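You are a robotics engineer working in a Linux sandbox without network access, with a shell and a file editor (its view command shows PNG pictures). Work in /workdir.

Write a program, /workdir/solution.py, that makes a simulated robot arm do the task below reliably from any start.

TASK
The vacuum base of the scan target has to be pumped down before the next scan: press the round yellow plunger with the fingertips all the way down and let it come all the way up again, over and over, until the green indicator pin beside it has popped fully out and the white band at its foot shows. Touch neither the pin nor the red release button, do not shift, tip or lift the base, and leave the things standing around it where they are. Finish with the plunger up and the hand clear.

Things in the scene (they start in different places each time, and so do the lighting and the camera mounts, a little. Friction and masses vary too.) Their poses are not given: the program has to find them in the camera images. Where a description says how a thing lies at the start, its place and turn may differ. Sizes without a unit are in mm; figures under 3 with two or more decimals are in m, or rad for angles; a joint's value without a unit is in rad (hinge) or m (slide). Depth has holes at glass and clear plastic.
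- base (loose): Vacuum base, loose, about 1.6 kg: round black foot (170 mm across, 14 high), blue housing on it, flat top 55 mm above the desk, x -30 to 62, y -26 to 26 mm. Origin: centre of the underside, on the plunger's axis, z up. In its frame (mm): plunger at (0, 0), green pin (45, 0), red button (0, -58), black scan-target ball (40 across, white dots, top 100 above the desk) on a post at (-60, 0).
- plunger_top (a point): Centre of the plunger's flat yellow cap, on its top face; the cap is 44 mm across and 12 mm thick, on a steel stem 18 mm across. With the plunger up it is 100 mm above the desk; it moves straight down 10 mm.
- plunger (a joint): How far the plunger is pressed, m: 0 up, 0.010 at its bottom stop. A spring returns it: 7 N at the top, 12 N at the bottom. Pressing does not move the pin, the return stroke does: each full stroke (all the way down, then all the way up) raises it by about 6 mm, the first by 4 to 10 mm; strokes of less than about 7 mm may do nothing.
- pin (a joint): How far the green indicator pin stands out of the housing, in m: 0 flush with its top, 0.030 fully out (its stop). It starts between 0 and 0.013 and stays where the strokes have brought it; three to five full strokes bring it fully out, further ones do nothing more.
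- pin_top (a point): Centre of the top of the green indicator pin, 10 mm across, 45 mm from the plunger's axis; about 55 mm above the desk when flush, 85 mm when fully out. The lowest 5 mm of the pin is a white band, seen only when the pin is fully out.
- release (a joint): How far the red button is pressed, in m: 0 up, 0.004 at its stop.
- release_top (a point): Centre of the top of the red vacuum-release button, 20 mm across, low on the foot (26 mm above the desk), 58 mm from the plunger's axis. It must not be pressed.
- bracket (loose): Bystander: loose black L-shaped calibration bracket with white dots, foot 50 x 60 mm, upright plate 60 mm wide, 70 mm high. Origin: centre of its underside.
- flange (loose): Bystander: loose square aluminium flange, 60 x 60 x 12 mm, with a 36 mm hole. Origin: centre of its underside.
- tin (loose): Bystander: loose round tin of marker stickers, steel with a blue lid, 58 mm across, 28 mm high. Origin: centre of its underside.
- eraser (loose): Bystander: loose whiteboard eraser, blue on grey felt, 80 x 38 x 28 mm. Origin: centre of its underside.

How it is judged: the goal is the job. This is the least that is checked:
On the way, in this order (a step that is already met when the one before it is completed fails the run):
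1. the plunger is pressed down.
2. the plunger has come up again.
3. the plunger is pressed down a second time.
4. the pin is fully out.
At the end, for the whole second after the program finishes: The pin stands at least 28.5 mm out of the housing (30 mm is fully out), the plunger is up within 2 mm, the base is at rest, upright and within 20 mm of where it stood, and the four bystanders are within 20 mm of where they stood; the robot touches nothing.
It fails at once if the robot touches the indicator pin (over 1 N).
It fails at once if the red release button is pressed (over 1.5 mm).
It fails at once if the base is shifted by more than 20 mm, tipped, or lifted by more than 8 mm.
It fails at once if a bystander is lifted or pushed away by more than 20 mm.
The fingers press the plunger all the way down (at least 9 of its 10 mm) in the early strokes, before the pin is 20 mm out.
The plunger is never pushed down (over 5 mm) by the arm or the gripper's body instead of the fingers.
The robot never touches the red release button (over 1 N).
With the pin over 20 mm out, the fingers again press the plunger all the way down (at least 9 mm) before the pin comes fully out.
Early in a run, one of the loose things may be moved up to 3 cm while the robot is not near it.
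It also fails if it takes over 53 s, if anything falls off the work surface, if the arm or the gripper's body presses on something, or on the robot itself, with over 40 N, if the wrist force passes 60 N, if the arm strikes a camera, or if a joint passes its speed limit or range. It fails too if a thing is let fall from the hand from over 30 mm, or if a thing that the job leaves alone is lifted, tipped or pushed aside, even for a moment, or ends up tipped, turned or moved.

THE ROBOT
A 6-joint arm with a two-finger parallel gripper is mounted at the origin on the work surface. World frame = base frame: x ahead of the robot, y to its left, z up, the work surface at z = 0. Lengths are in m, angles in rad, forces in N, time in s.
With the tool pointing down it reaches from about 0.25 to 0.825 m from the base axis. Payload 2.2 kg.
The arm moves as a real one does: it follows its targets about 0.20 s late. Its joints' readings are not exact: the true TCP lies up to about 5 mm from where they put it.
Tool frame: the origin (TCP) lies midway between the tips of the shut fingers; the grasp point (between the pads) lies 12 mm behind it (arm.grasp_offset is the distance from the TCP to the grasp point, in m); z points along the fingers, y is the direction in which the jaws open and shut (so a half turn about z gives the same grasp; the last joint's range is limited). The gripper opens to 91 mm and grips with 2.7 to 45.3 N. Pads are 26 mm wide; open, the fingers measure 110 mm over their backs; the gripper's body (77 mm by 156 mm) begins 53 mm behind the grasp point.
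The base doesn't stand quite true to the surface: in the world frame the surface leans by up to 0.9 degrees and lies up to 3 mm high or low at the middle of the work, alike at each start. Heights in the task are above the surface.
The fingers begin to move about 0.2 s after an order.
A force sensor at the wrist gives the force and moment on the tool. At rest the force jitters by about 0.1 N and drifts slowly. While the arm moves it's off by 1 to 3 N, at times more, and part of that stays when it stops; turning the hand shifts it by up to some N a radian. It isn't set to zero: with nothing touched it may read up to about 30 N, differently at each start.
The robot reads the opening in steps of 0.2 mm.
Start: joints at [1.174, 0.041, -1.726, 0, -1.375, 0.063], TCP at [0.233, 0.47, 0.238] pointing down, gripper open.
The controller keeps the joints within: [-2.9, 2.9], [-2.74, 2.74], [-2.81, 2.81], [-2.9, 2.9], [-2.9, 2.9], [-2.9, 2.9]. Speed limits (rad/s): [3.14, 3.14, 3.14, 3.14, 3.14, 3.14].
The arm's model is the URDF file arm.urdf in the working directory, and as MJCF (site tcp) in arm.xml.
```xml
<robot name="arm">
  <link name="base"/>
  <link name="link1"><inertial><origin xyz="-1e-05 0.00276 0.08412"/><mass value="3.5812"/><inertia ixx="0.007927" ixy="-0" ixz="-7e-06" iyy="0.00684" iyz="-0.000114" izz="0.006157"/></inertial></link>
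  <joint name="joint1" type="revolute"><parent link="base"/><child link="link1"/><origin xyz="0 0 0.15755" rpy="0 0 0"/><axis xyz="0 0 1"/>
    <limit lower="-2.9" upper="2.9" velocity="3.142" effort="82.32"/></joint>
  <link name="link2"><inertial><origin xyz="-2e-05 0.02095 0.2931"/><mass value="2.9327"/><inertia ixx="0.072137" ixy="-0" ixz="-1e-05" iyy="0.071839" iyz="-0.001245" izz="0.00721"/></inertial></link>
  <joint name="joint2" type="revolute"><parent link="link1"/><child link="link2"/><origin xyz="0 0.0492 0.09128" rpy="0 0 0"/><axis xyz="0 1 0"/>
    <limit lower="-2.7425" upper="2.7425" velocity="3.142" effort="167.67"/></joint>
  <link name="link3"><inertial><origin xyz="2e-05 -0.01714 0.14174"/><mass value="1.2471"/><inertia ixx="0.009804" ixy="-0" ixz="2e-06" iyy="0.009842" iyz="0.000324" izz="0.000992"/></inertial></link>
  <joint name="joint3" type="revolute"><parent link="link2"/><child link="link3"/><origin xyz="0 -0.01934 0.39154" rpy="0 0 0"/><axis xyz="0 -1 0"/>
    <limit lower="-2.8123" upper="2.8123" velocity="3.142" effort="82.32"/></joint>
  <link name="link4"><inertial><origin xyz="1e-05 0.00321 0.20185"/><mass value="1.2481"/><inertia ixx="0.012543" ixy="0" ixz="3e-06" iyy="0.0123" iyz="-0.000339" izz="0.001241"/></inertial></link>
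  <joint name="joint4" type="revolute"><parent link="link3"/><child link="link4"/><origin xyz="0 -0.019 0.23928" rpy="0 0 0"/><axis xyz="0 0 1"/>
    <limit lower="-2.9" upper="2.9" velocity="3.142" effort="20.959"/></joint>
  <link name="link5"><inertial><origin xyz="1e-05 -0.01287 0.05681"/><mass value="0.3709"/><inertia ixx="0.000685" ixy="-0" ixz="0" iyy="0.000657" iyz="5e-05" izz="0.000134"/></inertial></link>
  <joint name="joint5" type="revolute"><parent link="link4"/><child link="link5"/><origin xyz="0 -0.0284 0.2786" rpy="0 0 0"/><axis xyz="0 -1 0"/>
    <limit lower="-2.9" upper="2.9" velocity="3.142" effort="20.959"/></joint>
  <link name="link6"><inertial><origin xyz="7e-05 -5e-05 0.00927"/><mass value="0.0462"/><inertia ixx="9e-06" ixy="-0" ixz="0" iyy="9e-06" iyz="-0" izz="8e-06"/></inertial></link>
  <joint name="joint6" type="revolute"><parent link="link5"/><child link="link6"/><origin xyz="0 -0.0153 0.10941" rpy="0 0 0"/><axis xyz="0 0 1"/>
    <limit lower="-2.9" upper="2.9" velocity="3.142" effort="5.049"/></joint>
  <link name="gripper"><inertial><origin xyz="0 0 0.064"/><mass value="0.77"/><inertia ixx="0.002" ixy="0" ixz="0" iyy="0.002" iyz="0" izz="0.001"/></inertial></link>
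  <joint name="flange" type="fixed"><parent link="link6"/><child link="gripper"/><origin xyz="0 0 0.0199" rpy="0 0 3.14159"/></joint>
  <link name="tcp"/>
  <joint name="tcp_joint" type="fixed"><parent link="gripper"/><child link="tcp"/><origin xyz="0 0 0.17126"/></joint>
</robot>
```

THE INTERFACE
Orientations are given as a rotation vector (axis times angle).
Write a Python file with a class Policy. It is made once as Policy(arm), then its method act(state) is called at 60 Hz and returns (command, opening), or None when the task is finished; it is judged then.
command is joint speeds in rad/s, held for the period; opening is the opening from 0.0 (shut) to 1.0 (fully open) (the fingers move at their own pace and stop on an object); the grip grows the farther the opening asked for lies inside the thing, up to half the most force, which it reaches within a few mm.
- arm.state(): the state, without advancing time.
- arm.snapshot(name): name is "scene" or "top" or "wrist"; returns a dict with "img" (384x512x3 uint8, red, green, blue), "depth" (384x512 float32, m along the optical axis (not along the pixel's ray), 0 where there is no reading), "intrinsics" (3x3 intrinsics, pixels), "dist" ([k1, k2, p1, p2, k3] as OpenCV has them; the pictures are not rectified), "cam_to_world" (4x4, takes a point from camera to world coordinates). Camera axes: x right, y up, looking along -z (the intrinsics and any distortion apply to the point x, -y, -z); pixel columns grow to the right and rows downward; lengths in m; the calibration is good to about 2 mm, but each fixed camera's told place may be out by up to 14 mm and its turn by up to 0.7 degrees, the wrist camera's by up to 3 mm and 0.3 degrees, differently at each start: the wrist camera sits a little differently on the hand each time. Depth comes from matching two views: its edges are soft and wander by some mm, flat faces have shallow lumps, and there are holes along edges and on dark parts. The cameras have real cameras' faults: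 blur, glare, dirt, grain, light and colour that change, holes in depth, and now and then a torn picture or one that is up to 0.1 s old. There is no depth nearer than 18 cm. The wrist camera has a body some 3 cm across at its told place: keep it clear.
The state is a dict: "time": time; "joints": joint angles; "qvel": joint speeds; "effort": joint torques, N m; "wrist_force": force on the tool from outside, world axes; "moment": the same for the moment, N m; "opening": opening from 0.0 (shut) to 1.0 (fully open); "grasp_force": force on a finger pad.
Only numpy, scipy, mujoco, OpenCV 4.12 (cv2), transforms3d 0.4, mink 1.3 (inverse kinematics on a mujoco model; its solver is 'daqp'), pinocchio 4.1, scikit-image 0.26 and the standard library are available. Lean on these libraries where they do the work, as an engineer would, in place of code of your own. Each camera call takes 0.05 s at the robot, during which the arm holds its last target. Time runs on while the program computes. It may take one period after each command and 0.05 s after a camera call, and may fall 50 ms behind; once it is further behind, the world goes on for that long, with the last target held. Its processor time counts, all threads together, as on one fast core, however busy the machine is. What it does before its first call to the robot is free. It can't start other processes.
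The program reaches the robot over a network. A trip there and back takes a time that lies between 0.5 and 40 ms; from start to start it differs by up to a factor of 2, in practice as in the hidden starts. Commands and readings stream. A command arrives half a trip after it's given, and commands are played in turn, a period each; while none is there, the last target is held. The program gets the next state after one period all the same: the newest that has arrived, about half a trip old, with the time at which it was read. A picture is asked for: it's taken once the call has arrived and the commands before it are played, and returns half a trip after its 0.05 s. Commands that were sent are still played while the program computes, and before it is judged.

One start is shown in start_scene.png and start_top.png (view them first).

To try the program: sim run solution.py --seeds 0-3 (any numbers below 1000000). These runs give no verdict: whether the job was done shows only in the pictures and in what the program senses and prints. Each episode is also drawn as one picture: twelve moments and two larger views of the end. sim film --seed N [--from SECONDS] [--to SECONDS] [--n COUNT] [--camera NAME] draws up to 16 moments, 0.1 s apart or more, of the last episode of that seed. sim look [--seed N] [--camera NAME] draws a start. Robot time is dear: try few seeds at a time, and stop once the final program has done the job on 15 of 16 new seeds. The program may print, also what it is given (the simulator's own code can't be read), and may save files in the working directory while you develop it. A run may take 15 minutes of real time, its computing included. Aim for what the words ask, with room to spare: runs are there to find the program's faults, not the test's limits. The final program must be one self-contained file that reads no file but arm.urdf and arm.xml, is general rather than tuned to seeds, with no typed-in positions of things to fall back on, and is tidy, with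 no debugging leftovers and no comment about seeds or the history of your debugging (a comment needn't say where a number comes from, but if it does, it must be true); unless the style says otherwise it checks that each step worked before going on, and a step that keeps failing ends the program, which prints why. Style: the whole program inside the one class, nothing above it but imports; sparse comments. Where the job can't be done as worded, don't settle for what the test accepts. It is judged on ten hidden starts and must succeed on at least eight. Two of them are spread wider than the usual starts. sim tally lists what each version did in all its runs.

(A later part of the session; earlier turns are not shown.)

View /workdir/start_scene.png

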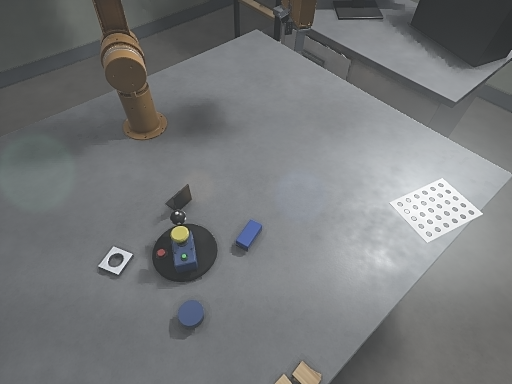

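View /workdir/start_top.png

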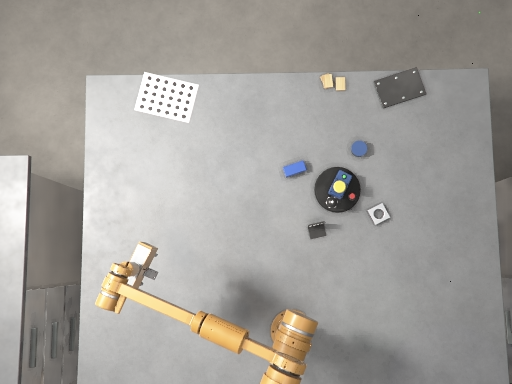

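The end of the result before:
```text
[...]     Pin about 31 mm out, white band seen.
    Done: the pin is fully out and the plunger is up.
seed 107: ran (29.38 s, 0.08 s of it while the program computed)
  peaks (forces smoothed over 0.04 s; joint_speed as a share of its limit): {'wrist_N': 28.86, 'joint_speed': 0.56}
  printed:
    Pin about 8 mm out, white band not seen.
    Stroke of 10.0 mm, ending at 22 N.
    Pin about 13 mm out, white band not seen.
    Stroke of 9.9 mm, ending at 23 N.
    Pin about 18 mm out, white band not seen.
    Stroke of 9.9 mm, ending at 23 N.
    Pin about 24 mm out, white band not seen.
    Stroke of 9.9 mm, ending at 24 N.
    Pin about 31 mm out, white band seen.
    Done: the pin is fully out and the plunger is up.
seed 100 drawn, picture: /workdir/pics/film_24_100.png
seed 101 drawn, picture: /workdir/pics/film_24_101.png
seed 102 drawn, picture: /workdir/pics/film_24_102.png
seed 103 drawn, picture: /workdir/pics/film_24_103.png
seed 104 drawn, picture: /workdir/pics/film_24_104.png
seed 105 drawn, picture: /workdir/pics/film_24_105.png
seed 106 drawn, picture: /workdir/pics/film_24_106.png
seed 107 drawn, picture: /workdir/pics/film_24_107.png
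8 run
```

```bash
cd /workdir; sim run solution.py --seeds 108-115 | grep -v drawn; python3 -c "
import cv2,glob,numpy as np
for name,rg in (('m.png',range(100,108)),('m2.png',range(108,116))):
  I=[cv2.putText(cv2.imread(glob.glob('pics/film_*_%d.png'%s)[0])[675:],str(s),(5,50),0,1,(0,255,255),2) for s in rg]
  cv2.imwrite(name,np.vstack([np.hstack(I[k:k+2]) for k in range(0,8,2)]))"; sim tally
```

View /workdir/m.png

View /workdir/m2.png

```text
seed 108: ran (35.29 s, 0.09 s of it while the program computed)
  peaks (forces smoothed over 0.04 s; joint_speed as a share of its limit): {'wrist_N': 28.55, 'joint_speed': 0.55}
  printed:
    Pin about 5 mm out, white band not seen.
    Stroke of 10.1 mm, ending at 24 N.
    Pin about 7 mm out, white band not seen.
    Stroke of 9.8 mm, ending at 23 N.
    Pin about 13 mm out, white band not seen.
    Stroke of 10.0 mm, ending at 24 N.
    Pin about 19 mm out, white band not seen.
    Stroke of 10.0 mm, ending at 22 N.
    Pin about 26 mm out, white band not seen.
    Stroke of 9.8 mm, ending at 24 N.
    Pin about 32 mm out, white band seen.
    Done: the pin is fully out and the plunger is up.
seed 109: ran (23.0 s)
  peaks (forces smoothed over 0.04 s; joint_speed as a share of its limit): {'wrist_N': 27.56, 'joint_speed': 0.55}
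  printed:
    Pin about 11 mm out, white band not seen.
    Stroke of 10.1 mm, ending at 22 N.
    Pin about 19 mm out, white band not seen.
    Stroke of 10.0 mm, ending at 22 N.
    Pin about 26 mm out, white band not seen.
    Stroke of 10.0 mm, ending at 22 N.
    Pin about 32 mm out, white band seen.
    Done: the pin is fully out and the plunger is up.
seed 110: ran (30.12 s)
  peaks (forces smoothed over 0.04 s; joint_speed as a share of its limit): {'wrist_N': 27.54, 'joint_speed': 0.55}
  printed:
    Pin about 8 mm out, white band not seen.
    Stroke of 10.1 mm, ending at 23 N.
    Pin about 13 mm out, white band not seen.
    Stroke of 10.0 mm, ending at 22 N.
    Pin about 19 mm out, white band not seen.
    Stroke of 10.0 mm, ending at 22 N.
    Pin about 26 mm out, white band not seen.
    Stroke of 10.0 mm, ending at 23 N.
    Pin about 32 mm out, white band seen.
    Done: the pin is fully out and the plunger is up.
seed 111: ran (23.83 s)
  peaks (forces smoothed over 0.04 s; joint_speed as a share of its limit): {'wrist_N': 28.04, 'joint_speed': 0.57}
  printed:
    Pin about 13 mm out, white band not seen.
    Stroke of 10.0 mm, ending at 23 N.
    Pin about 19 mm out, white band not seen.
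    Stroke of 10.0 mm, ending at 23 N.
    Pin about 25 mm out, white band not seen.
    Stroke of 10.0 mm, ending at 22 N.
    Pin about 32 mm out, white band seen.
    Done: the pin is fully out and the plunger is up.
seed 112: ran (28.72 s)
  peaks (forces smoothed over 0.04 s; joint_speed as a share of its limit): {'wrist_N': 26.66, 'joint_speed': 0.53}
  printed:
    Pin about 6 mm out, white band not seen.
    Stroke of 10.1 mm, ending at 22 N.
    Pin about 13 mm out, white band not seen.
    Stroke of 10.0 mm, ending at 22 N.
    Pin about 19 mm out, white band not seen.
    Stroke of 9.8 mm, ending at 22 N.
    Pin about 25 mm out, white band not seen.
    Stroke of 10.0 mm, ending at 22 N.
    Pin about 31 mm out, white band seen.
    Done: the pin is fully out and the plunger is up.
seed 113: ran (22.87 s)
  peaks (forces smoothed over 0.04 s; joint_speed as a share of its limit): {'wrist_N': 26.37, 'joint_speed': 0.56}
  printed:
    Pin about 14 mm out, white band not seen.
    Stroke of 10.0 mm, ending at 22 N.
    Pin about 19 mm out, white band not seen.
    Stroke of 9.8 mm, ending at 22 N.
    Pin about 26 mm out, white band not seen.
    Stroke of 10.0 mm, ending at 22 N.
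    Pin about 31 mm out, white band seen.
    Done: the pin is fully out and the plunger is up.
seed 114: ran (28.87 s)
  peaks (forces smoothed over 0.04 s; joint_speed as a share of its limit): {'wrist_N': 28.64, 'joint_speed': 0.57}
  printed:
    Pin about 8 mm out, white band not seen.
    Stroke of 10.0 mm, ending at 22 N.
    Pin about 14 mm out, white band not seen.
    Stroke of 9.9 mm, ending at 22 N.
    Pin about 20 mm out, white band not seen.
    Stroke of 10.0 mm, ending at 23 N.
    Pin about 26 mm out, white band not seen.
    Stroke of 9.8 mm, ending at 22 N.
    Pin about 32 mm out, white band seen.
    Done: the pin is fully out and the plunger is up.
seed 115: ran (21.94 s)
  peaks (forces smoothed over 0.04 s; joint_speed as a share of its limit): {'wrist_N': 30.01, 'joint_speed': 0.54}
  printed:
    Pin about 13 mm out, white band not seen.
    Stroke of 10.0 mm, ending at 23 N.
    Pin about 18 mm out, white band not seen.
    Stroke of 9.9 mm, ending at 22 N.
    Pin about 24 mm out, white band not seen.
    Stroke of 9.9 mm, ending at 22 N.
    Pin about 30 mm out, white band seen.
    Done: the pin is fully out and the plunger is up.
8 run
version 1, probe.py: 2 runs, on seeds 1-2; peak wrist force 0 N, highest fall 0 mm, largest shift of a thing to be left alone 0 mm
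version 2, core.py: 2 runs, on seeds 1-2; peak wrist force 26 N, highest fall 0 mm, largest shift of a thing to be left alone 0 mm
version 3, dev.py: 4 runs, on seeds 3-6; peak wrist force 28 N, highest fall 0 mm, largest shift of a thing to be left alone 0 mm
version 4, dev.py: 4 runs, on seeds 6-9; peak wrist force 28 N, highest fall 0 mm, largest shift of a thing to be left alone 0 mm
version 5, dev.py: 4 runs, on seeds 6,10-12; peak wrist force 30 N, highest fall 0 mm, largest shift of a thing to be left alone 0 mm
version 6, solution.py as it stands: 16 runs, on seeds 100-115; peak wrist force 30 N, highest fall 0 mm, largest shift of a thing to be left alone 0 mm
```

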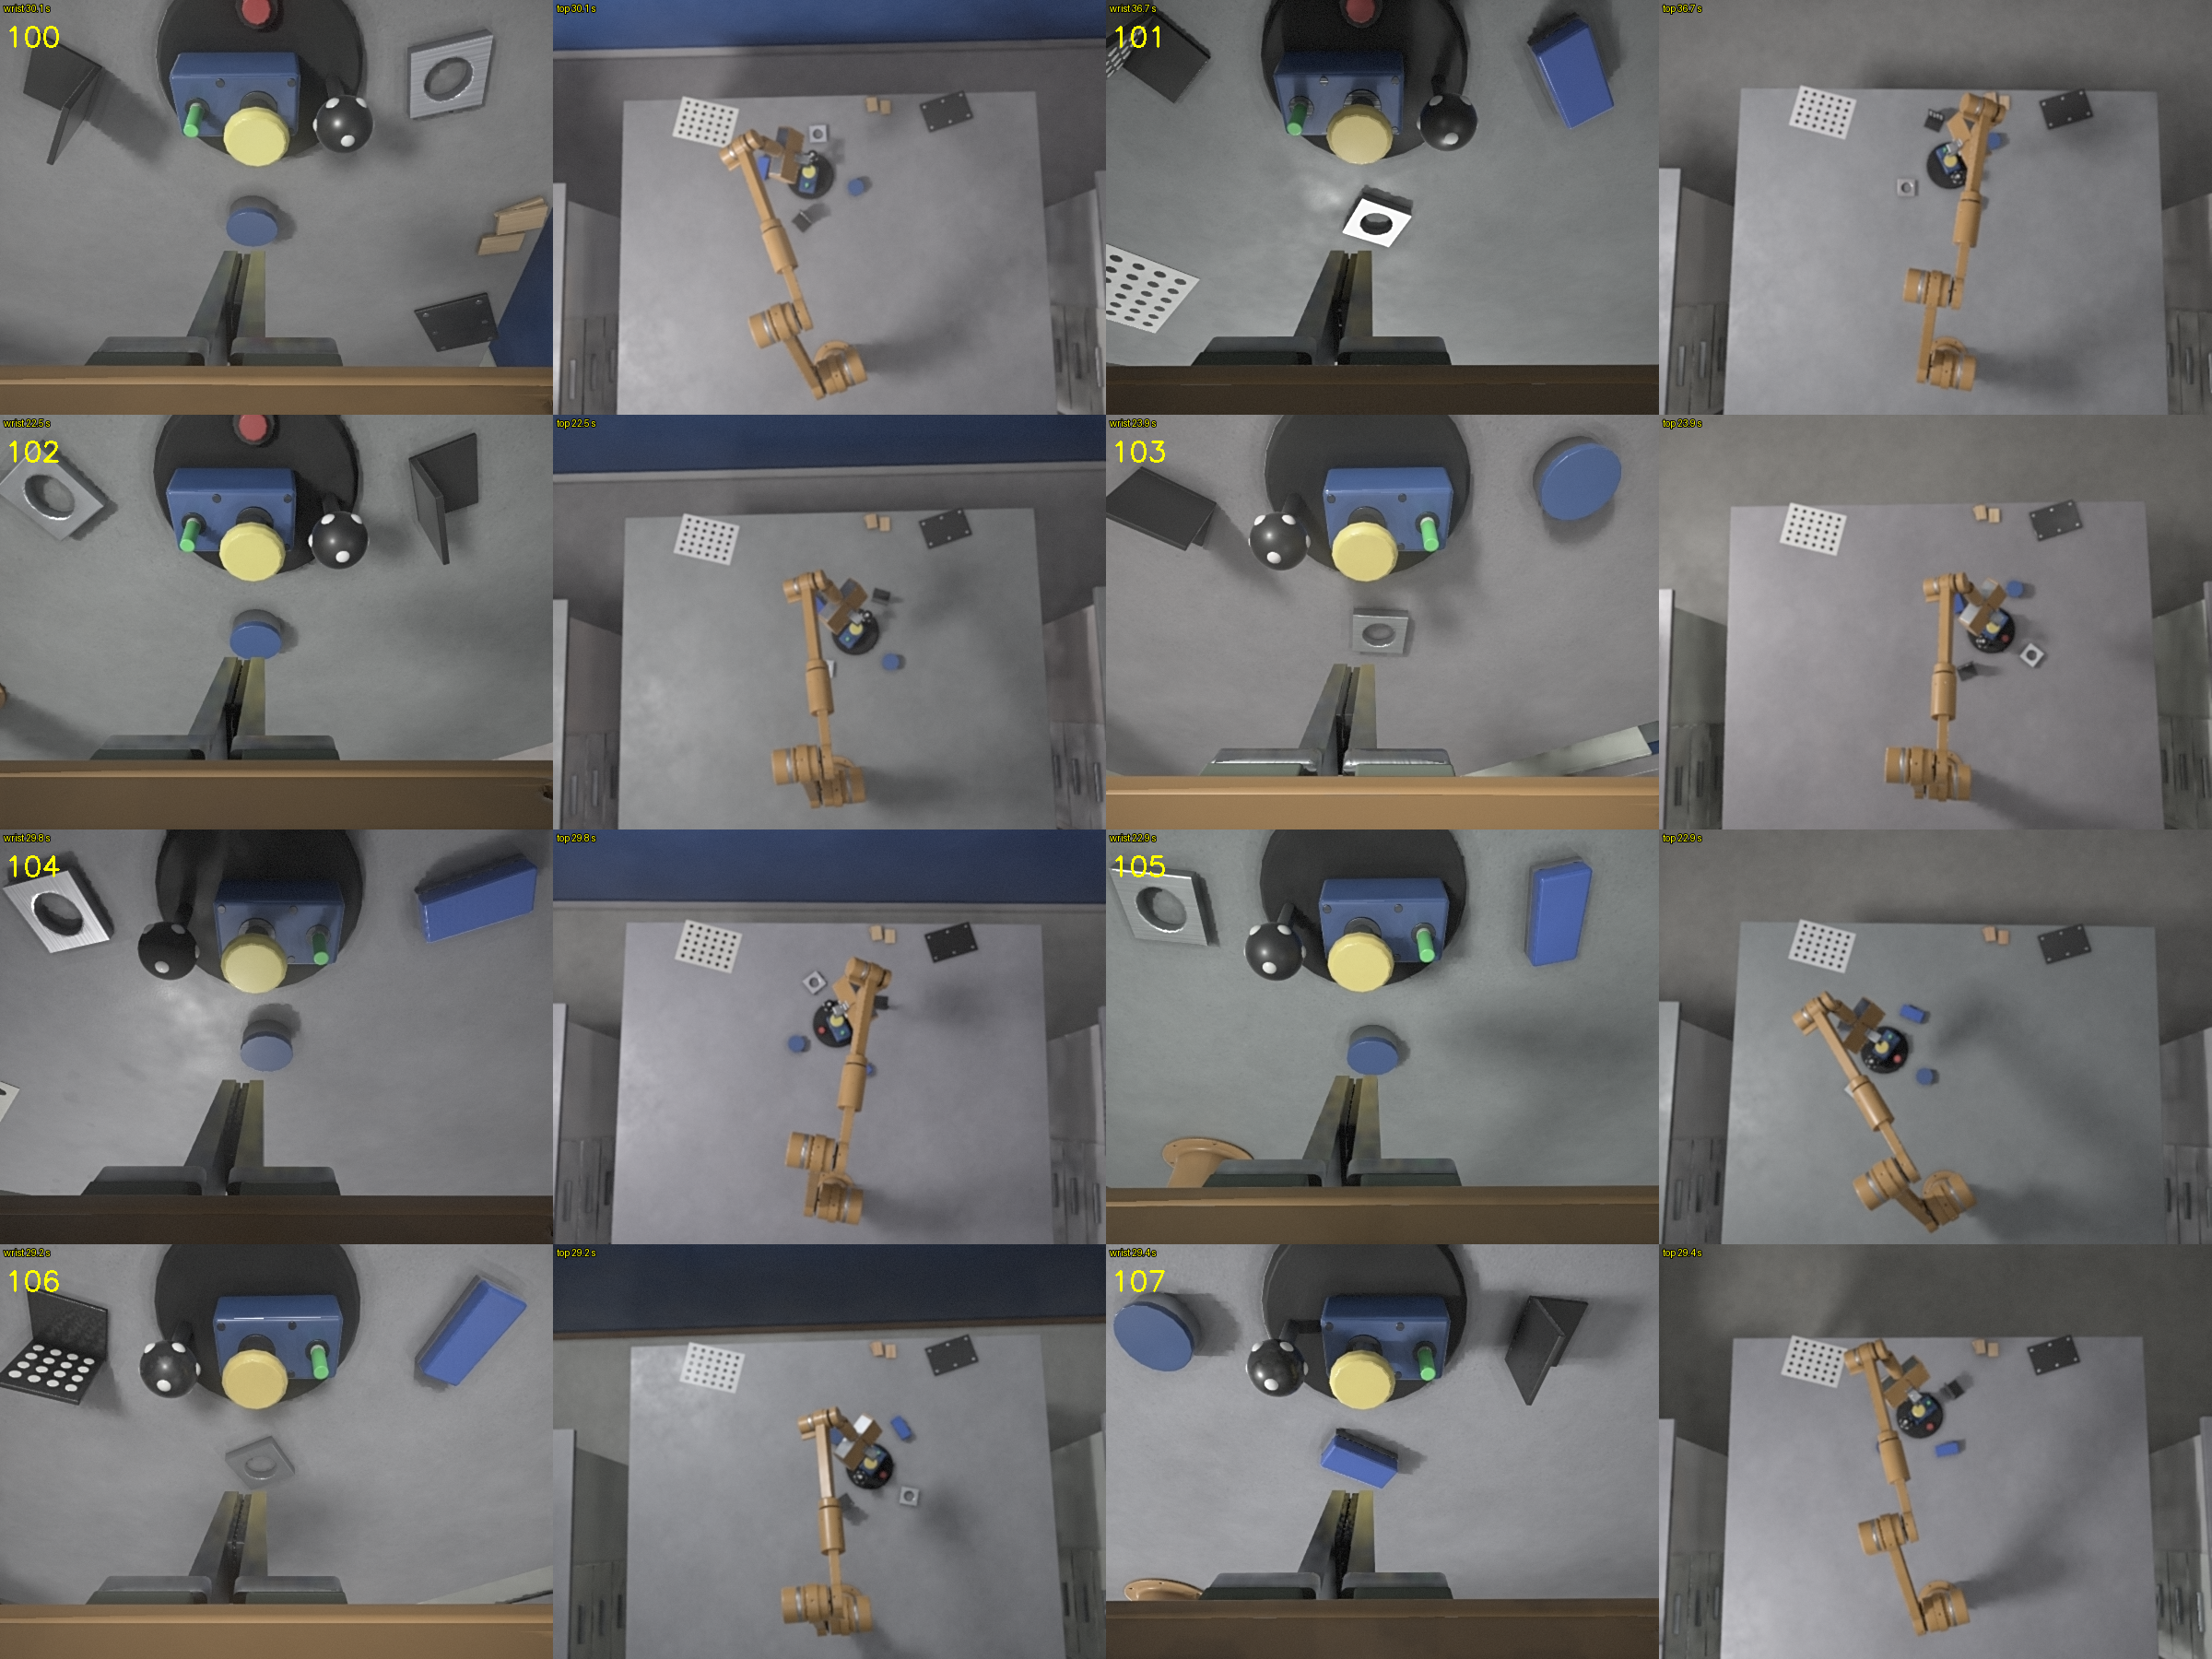

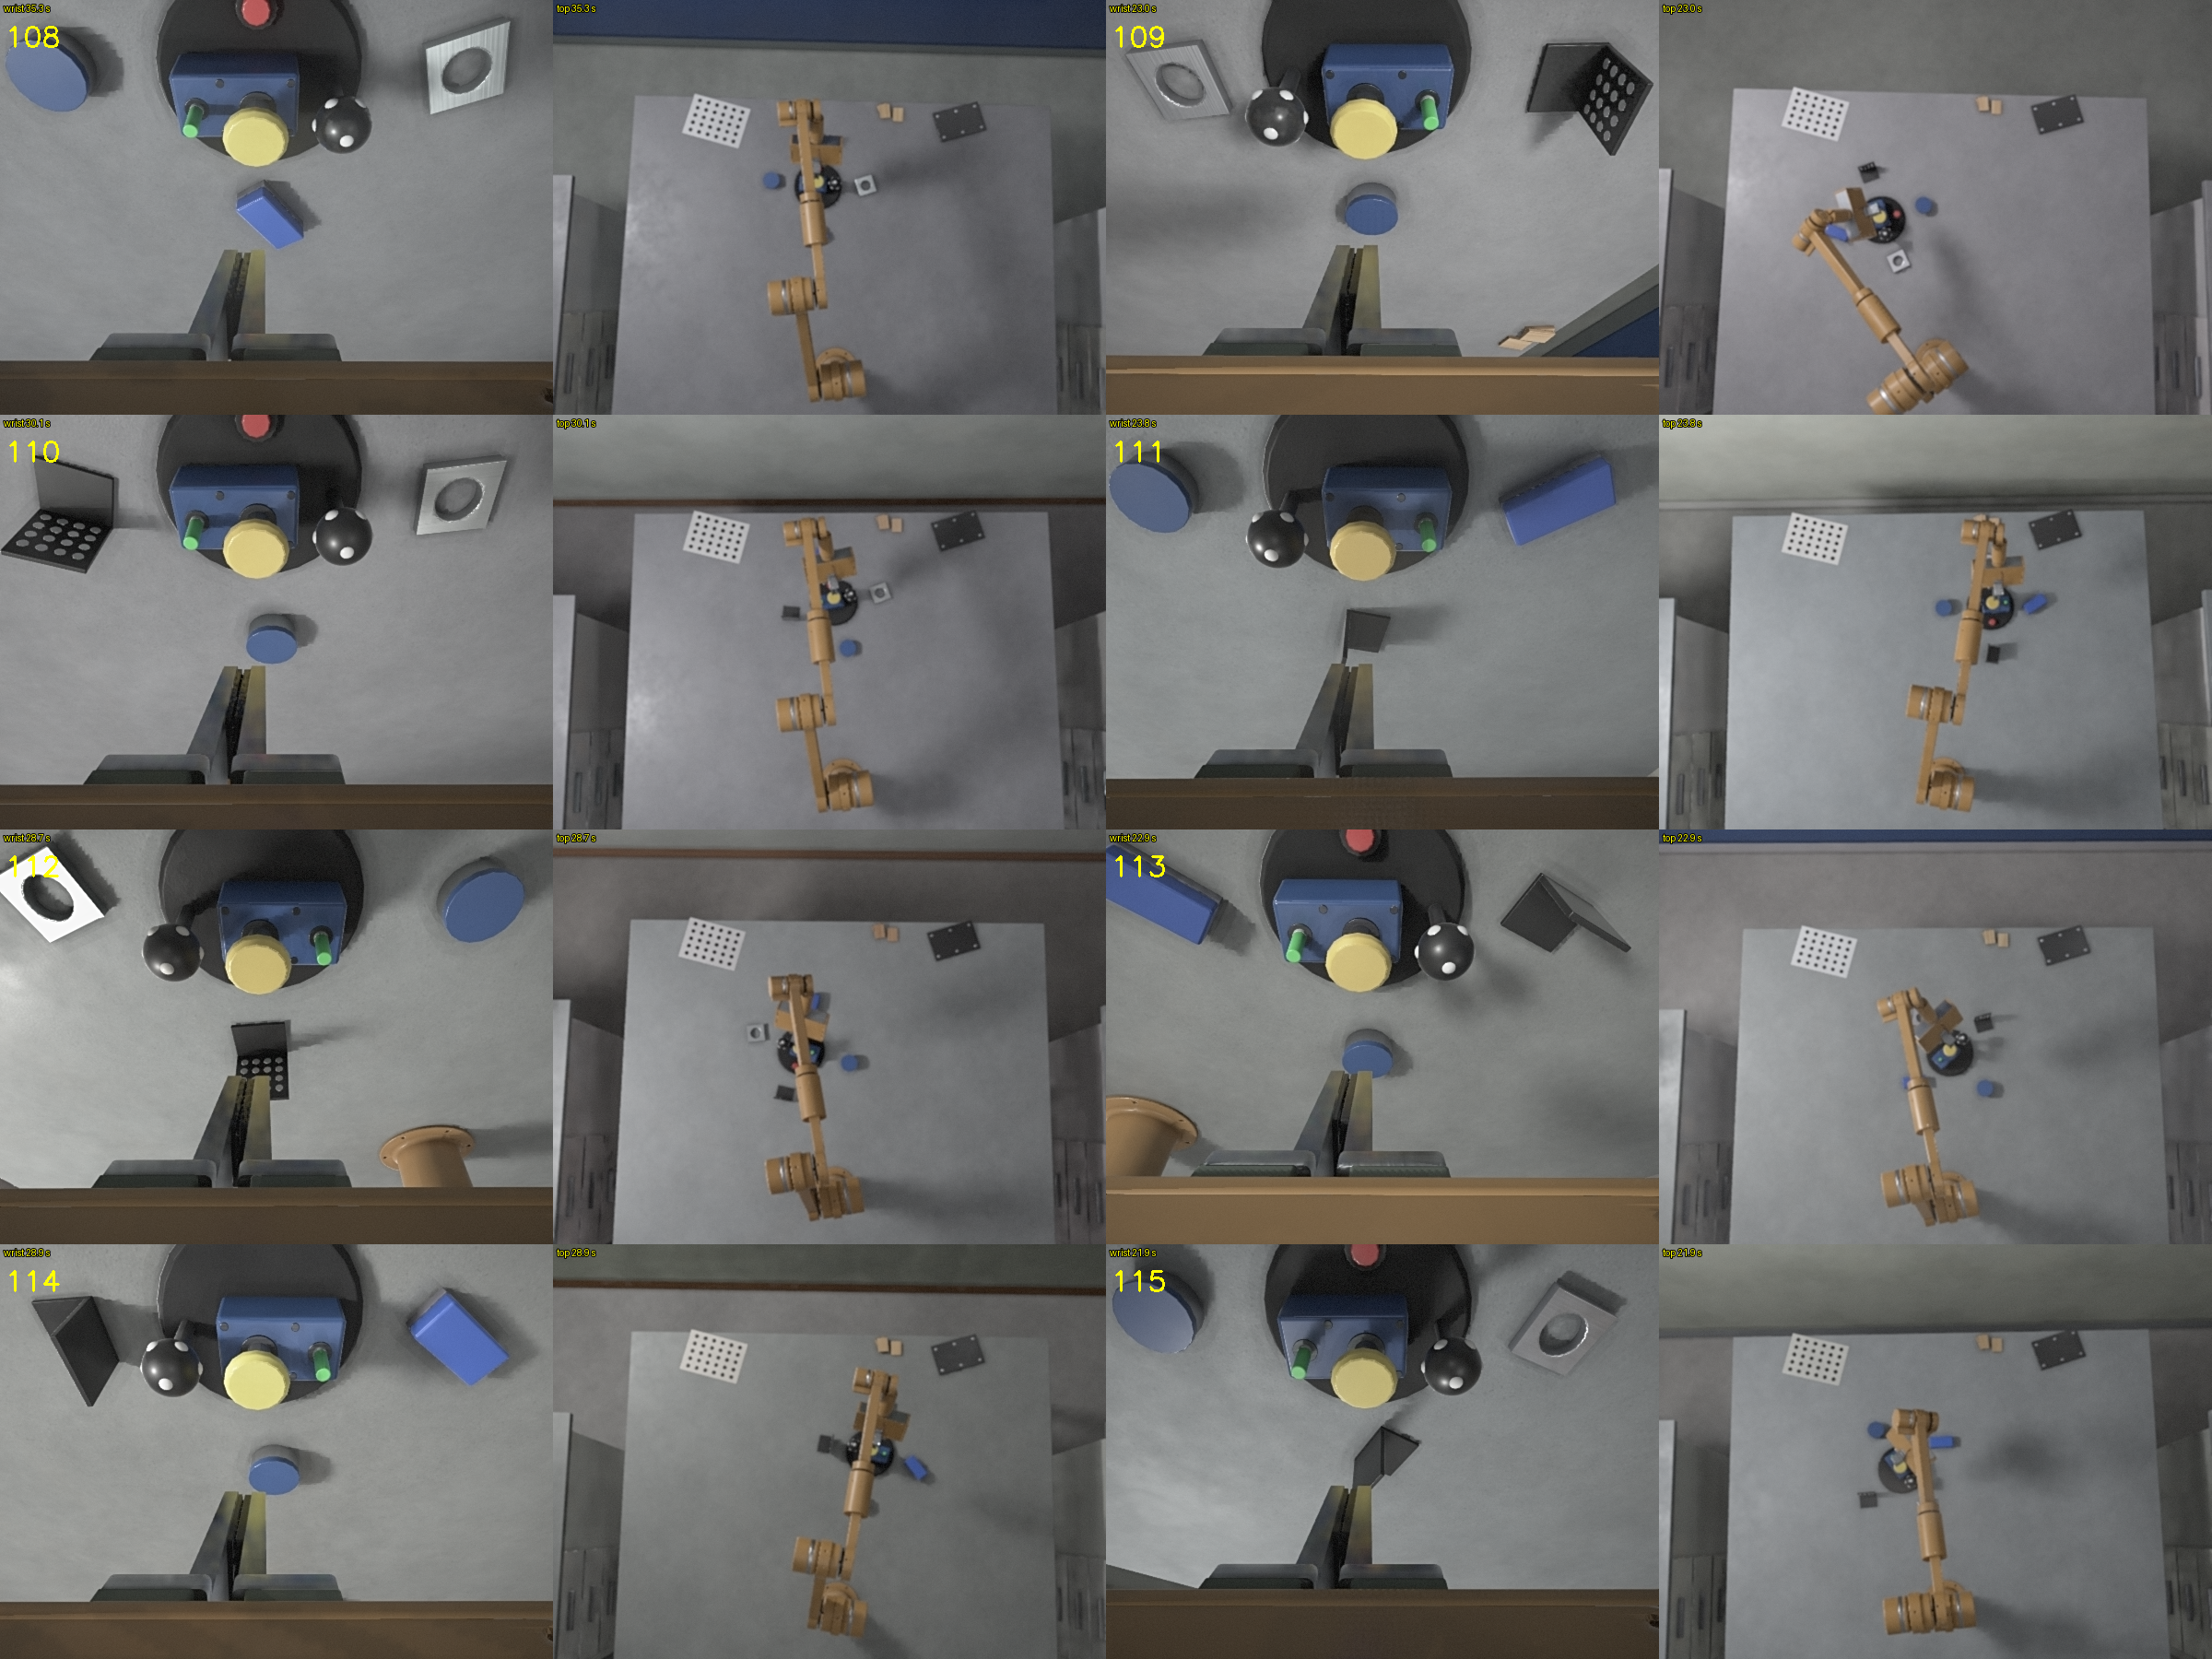

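```bash
cd /workdir; python3 -c "
import cv2,glob,numpy as np
I=[]
for s in range(100,116):
  im=cv2.imread(glob.glob('pics/film_*_%d.png'%s)[0])[675:,:600]
  h=cv2.cvtColor(im,cv2.COLOR_BGR2HSV); y,x=np.nonzero(cv2.inRange(h,(45,90,60),(80,255,255))[:220]); x,y=int(np.median(x)),int(np.median(y))
  I.append(cv2.putText(cv2.resize(im[y-35:y+25,x-24:x+24],None,fx=5,fy=5,interpolation=cv2.INTER_CUBIC),str(s),(5,25),0,.8,(0,255,255),2))
cv2.imwrite('m.png',np.vstack([np.hstack(I[:8]),np.hstack(I[8:])]))"; rm -rf d old core.py probe.py dev.py tail.txt off*.py show.py zoom.py m2.png __pycache__; ls
```

View /workdir/m.png

```text
arm.urdf
arm.xml
m.png
pics
solution.py
start_scene.png
start_top.png
```

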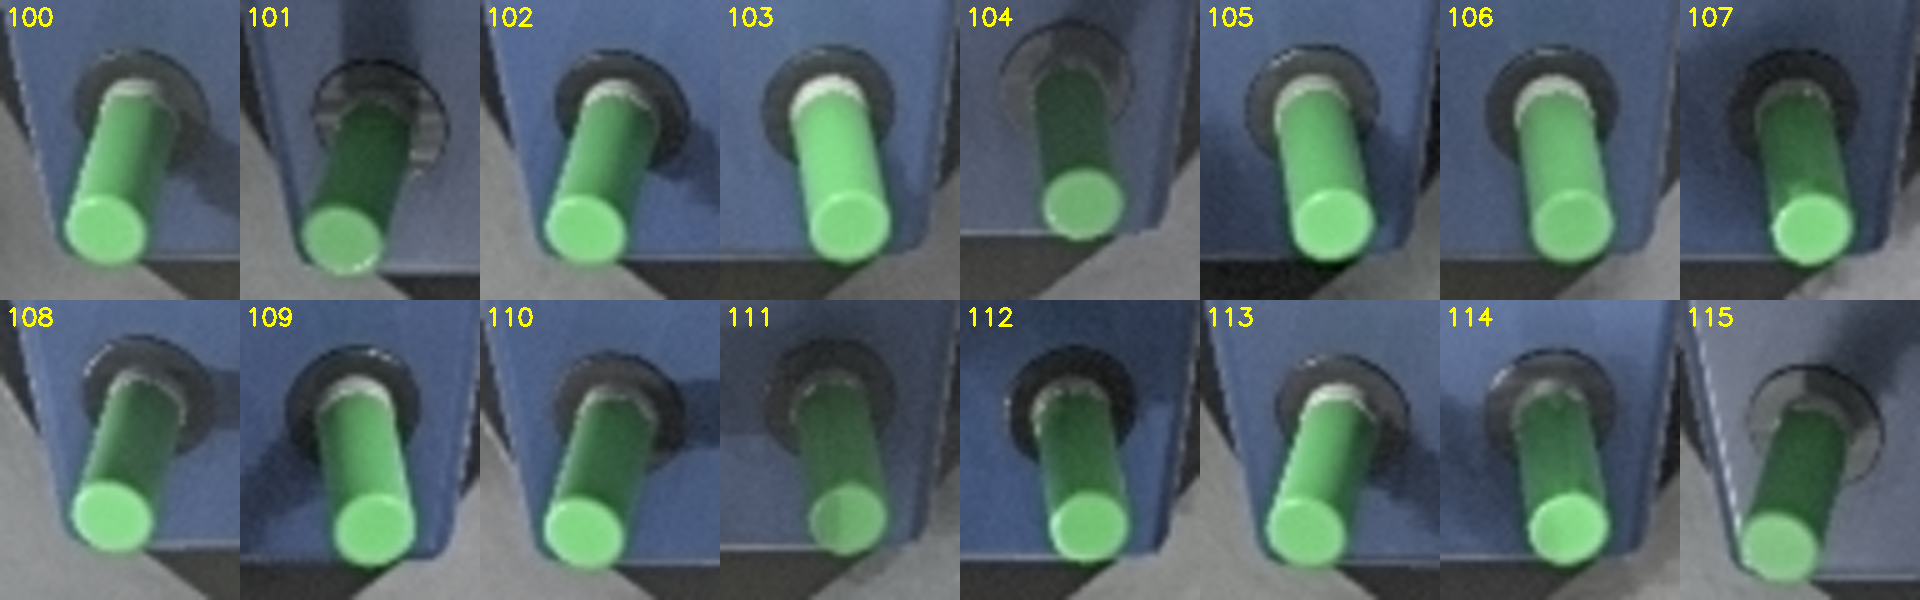

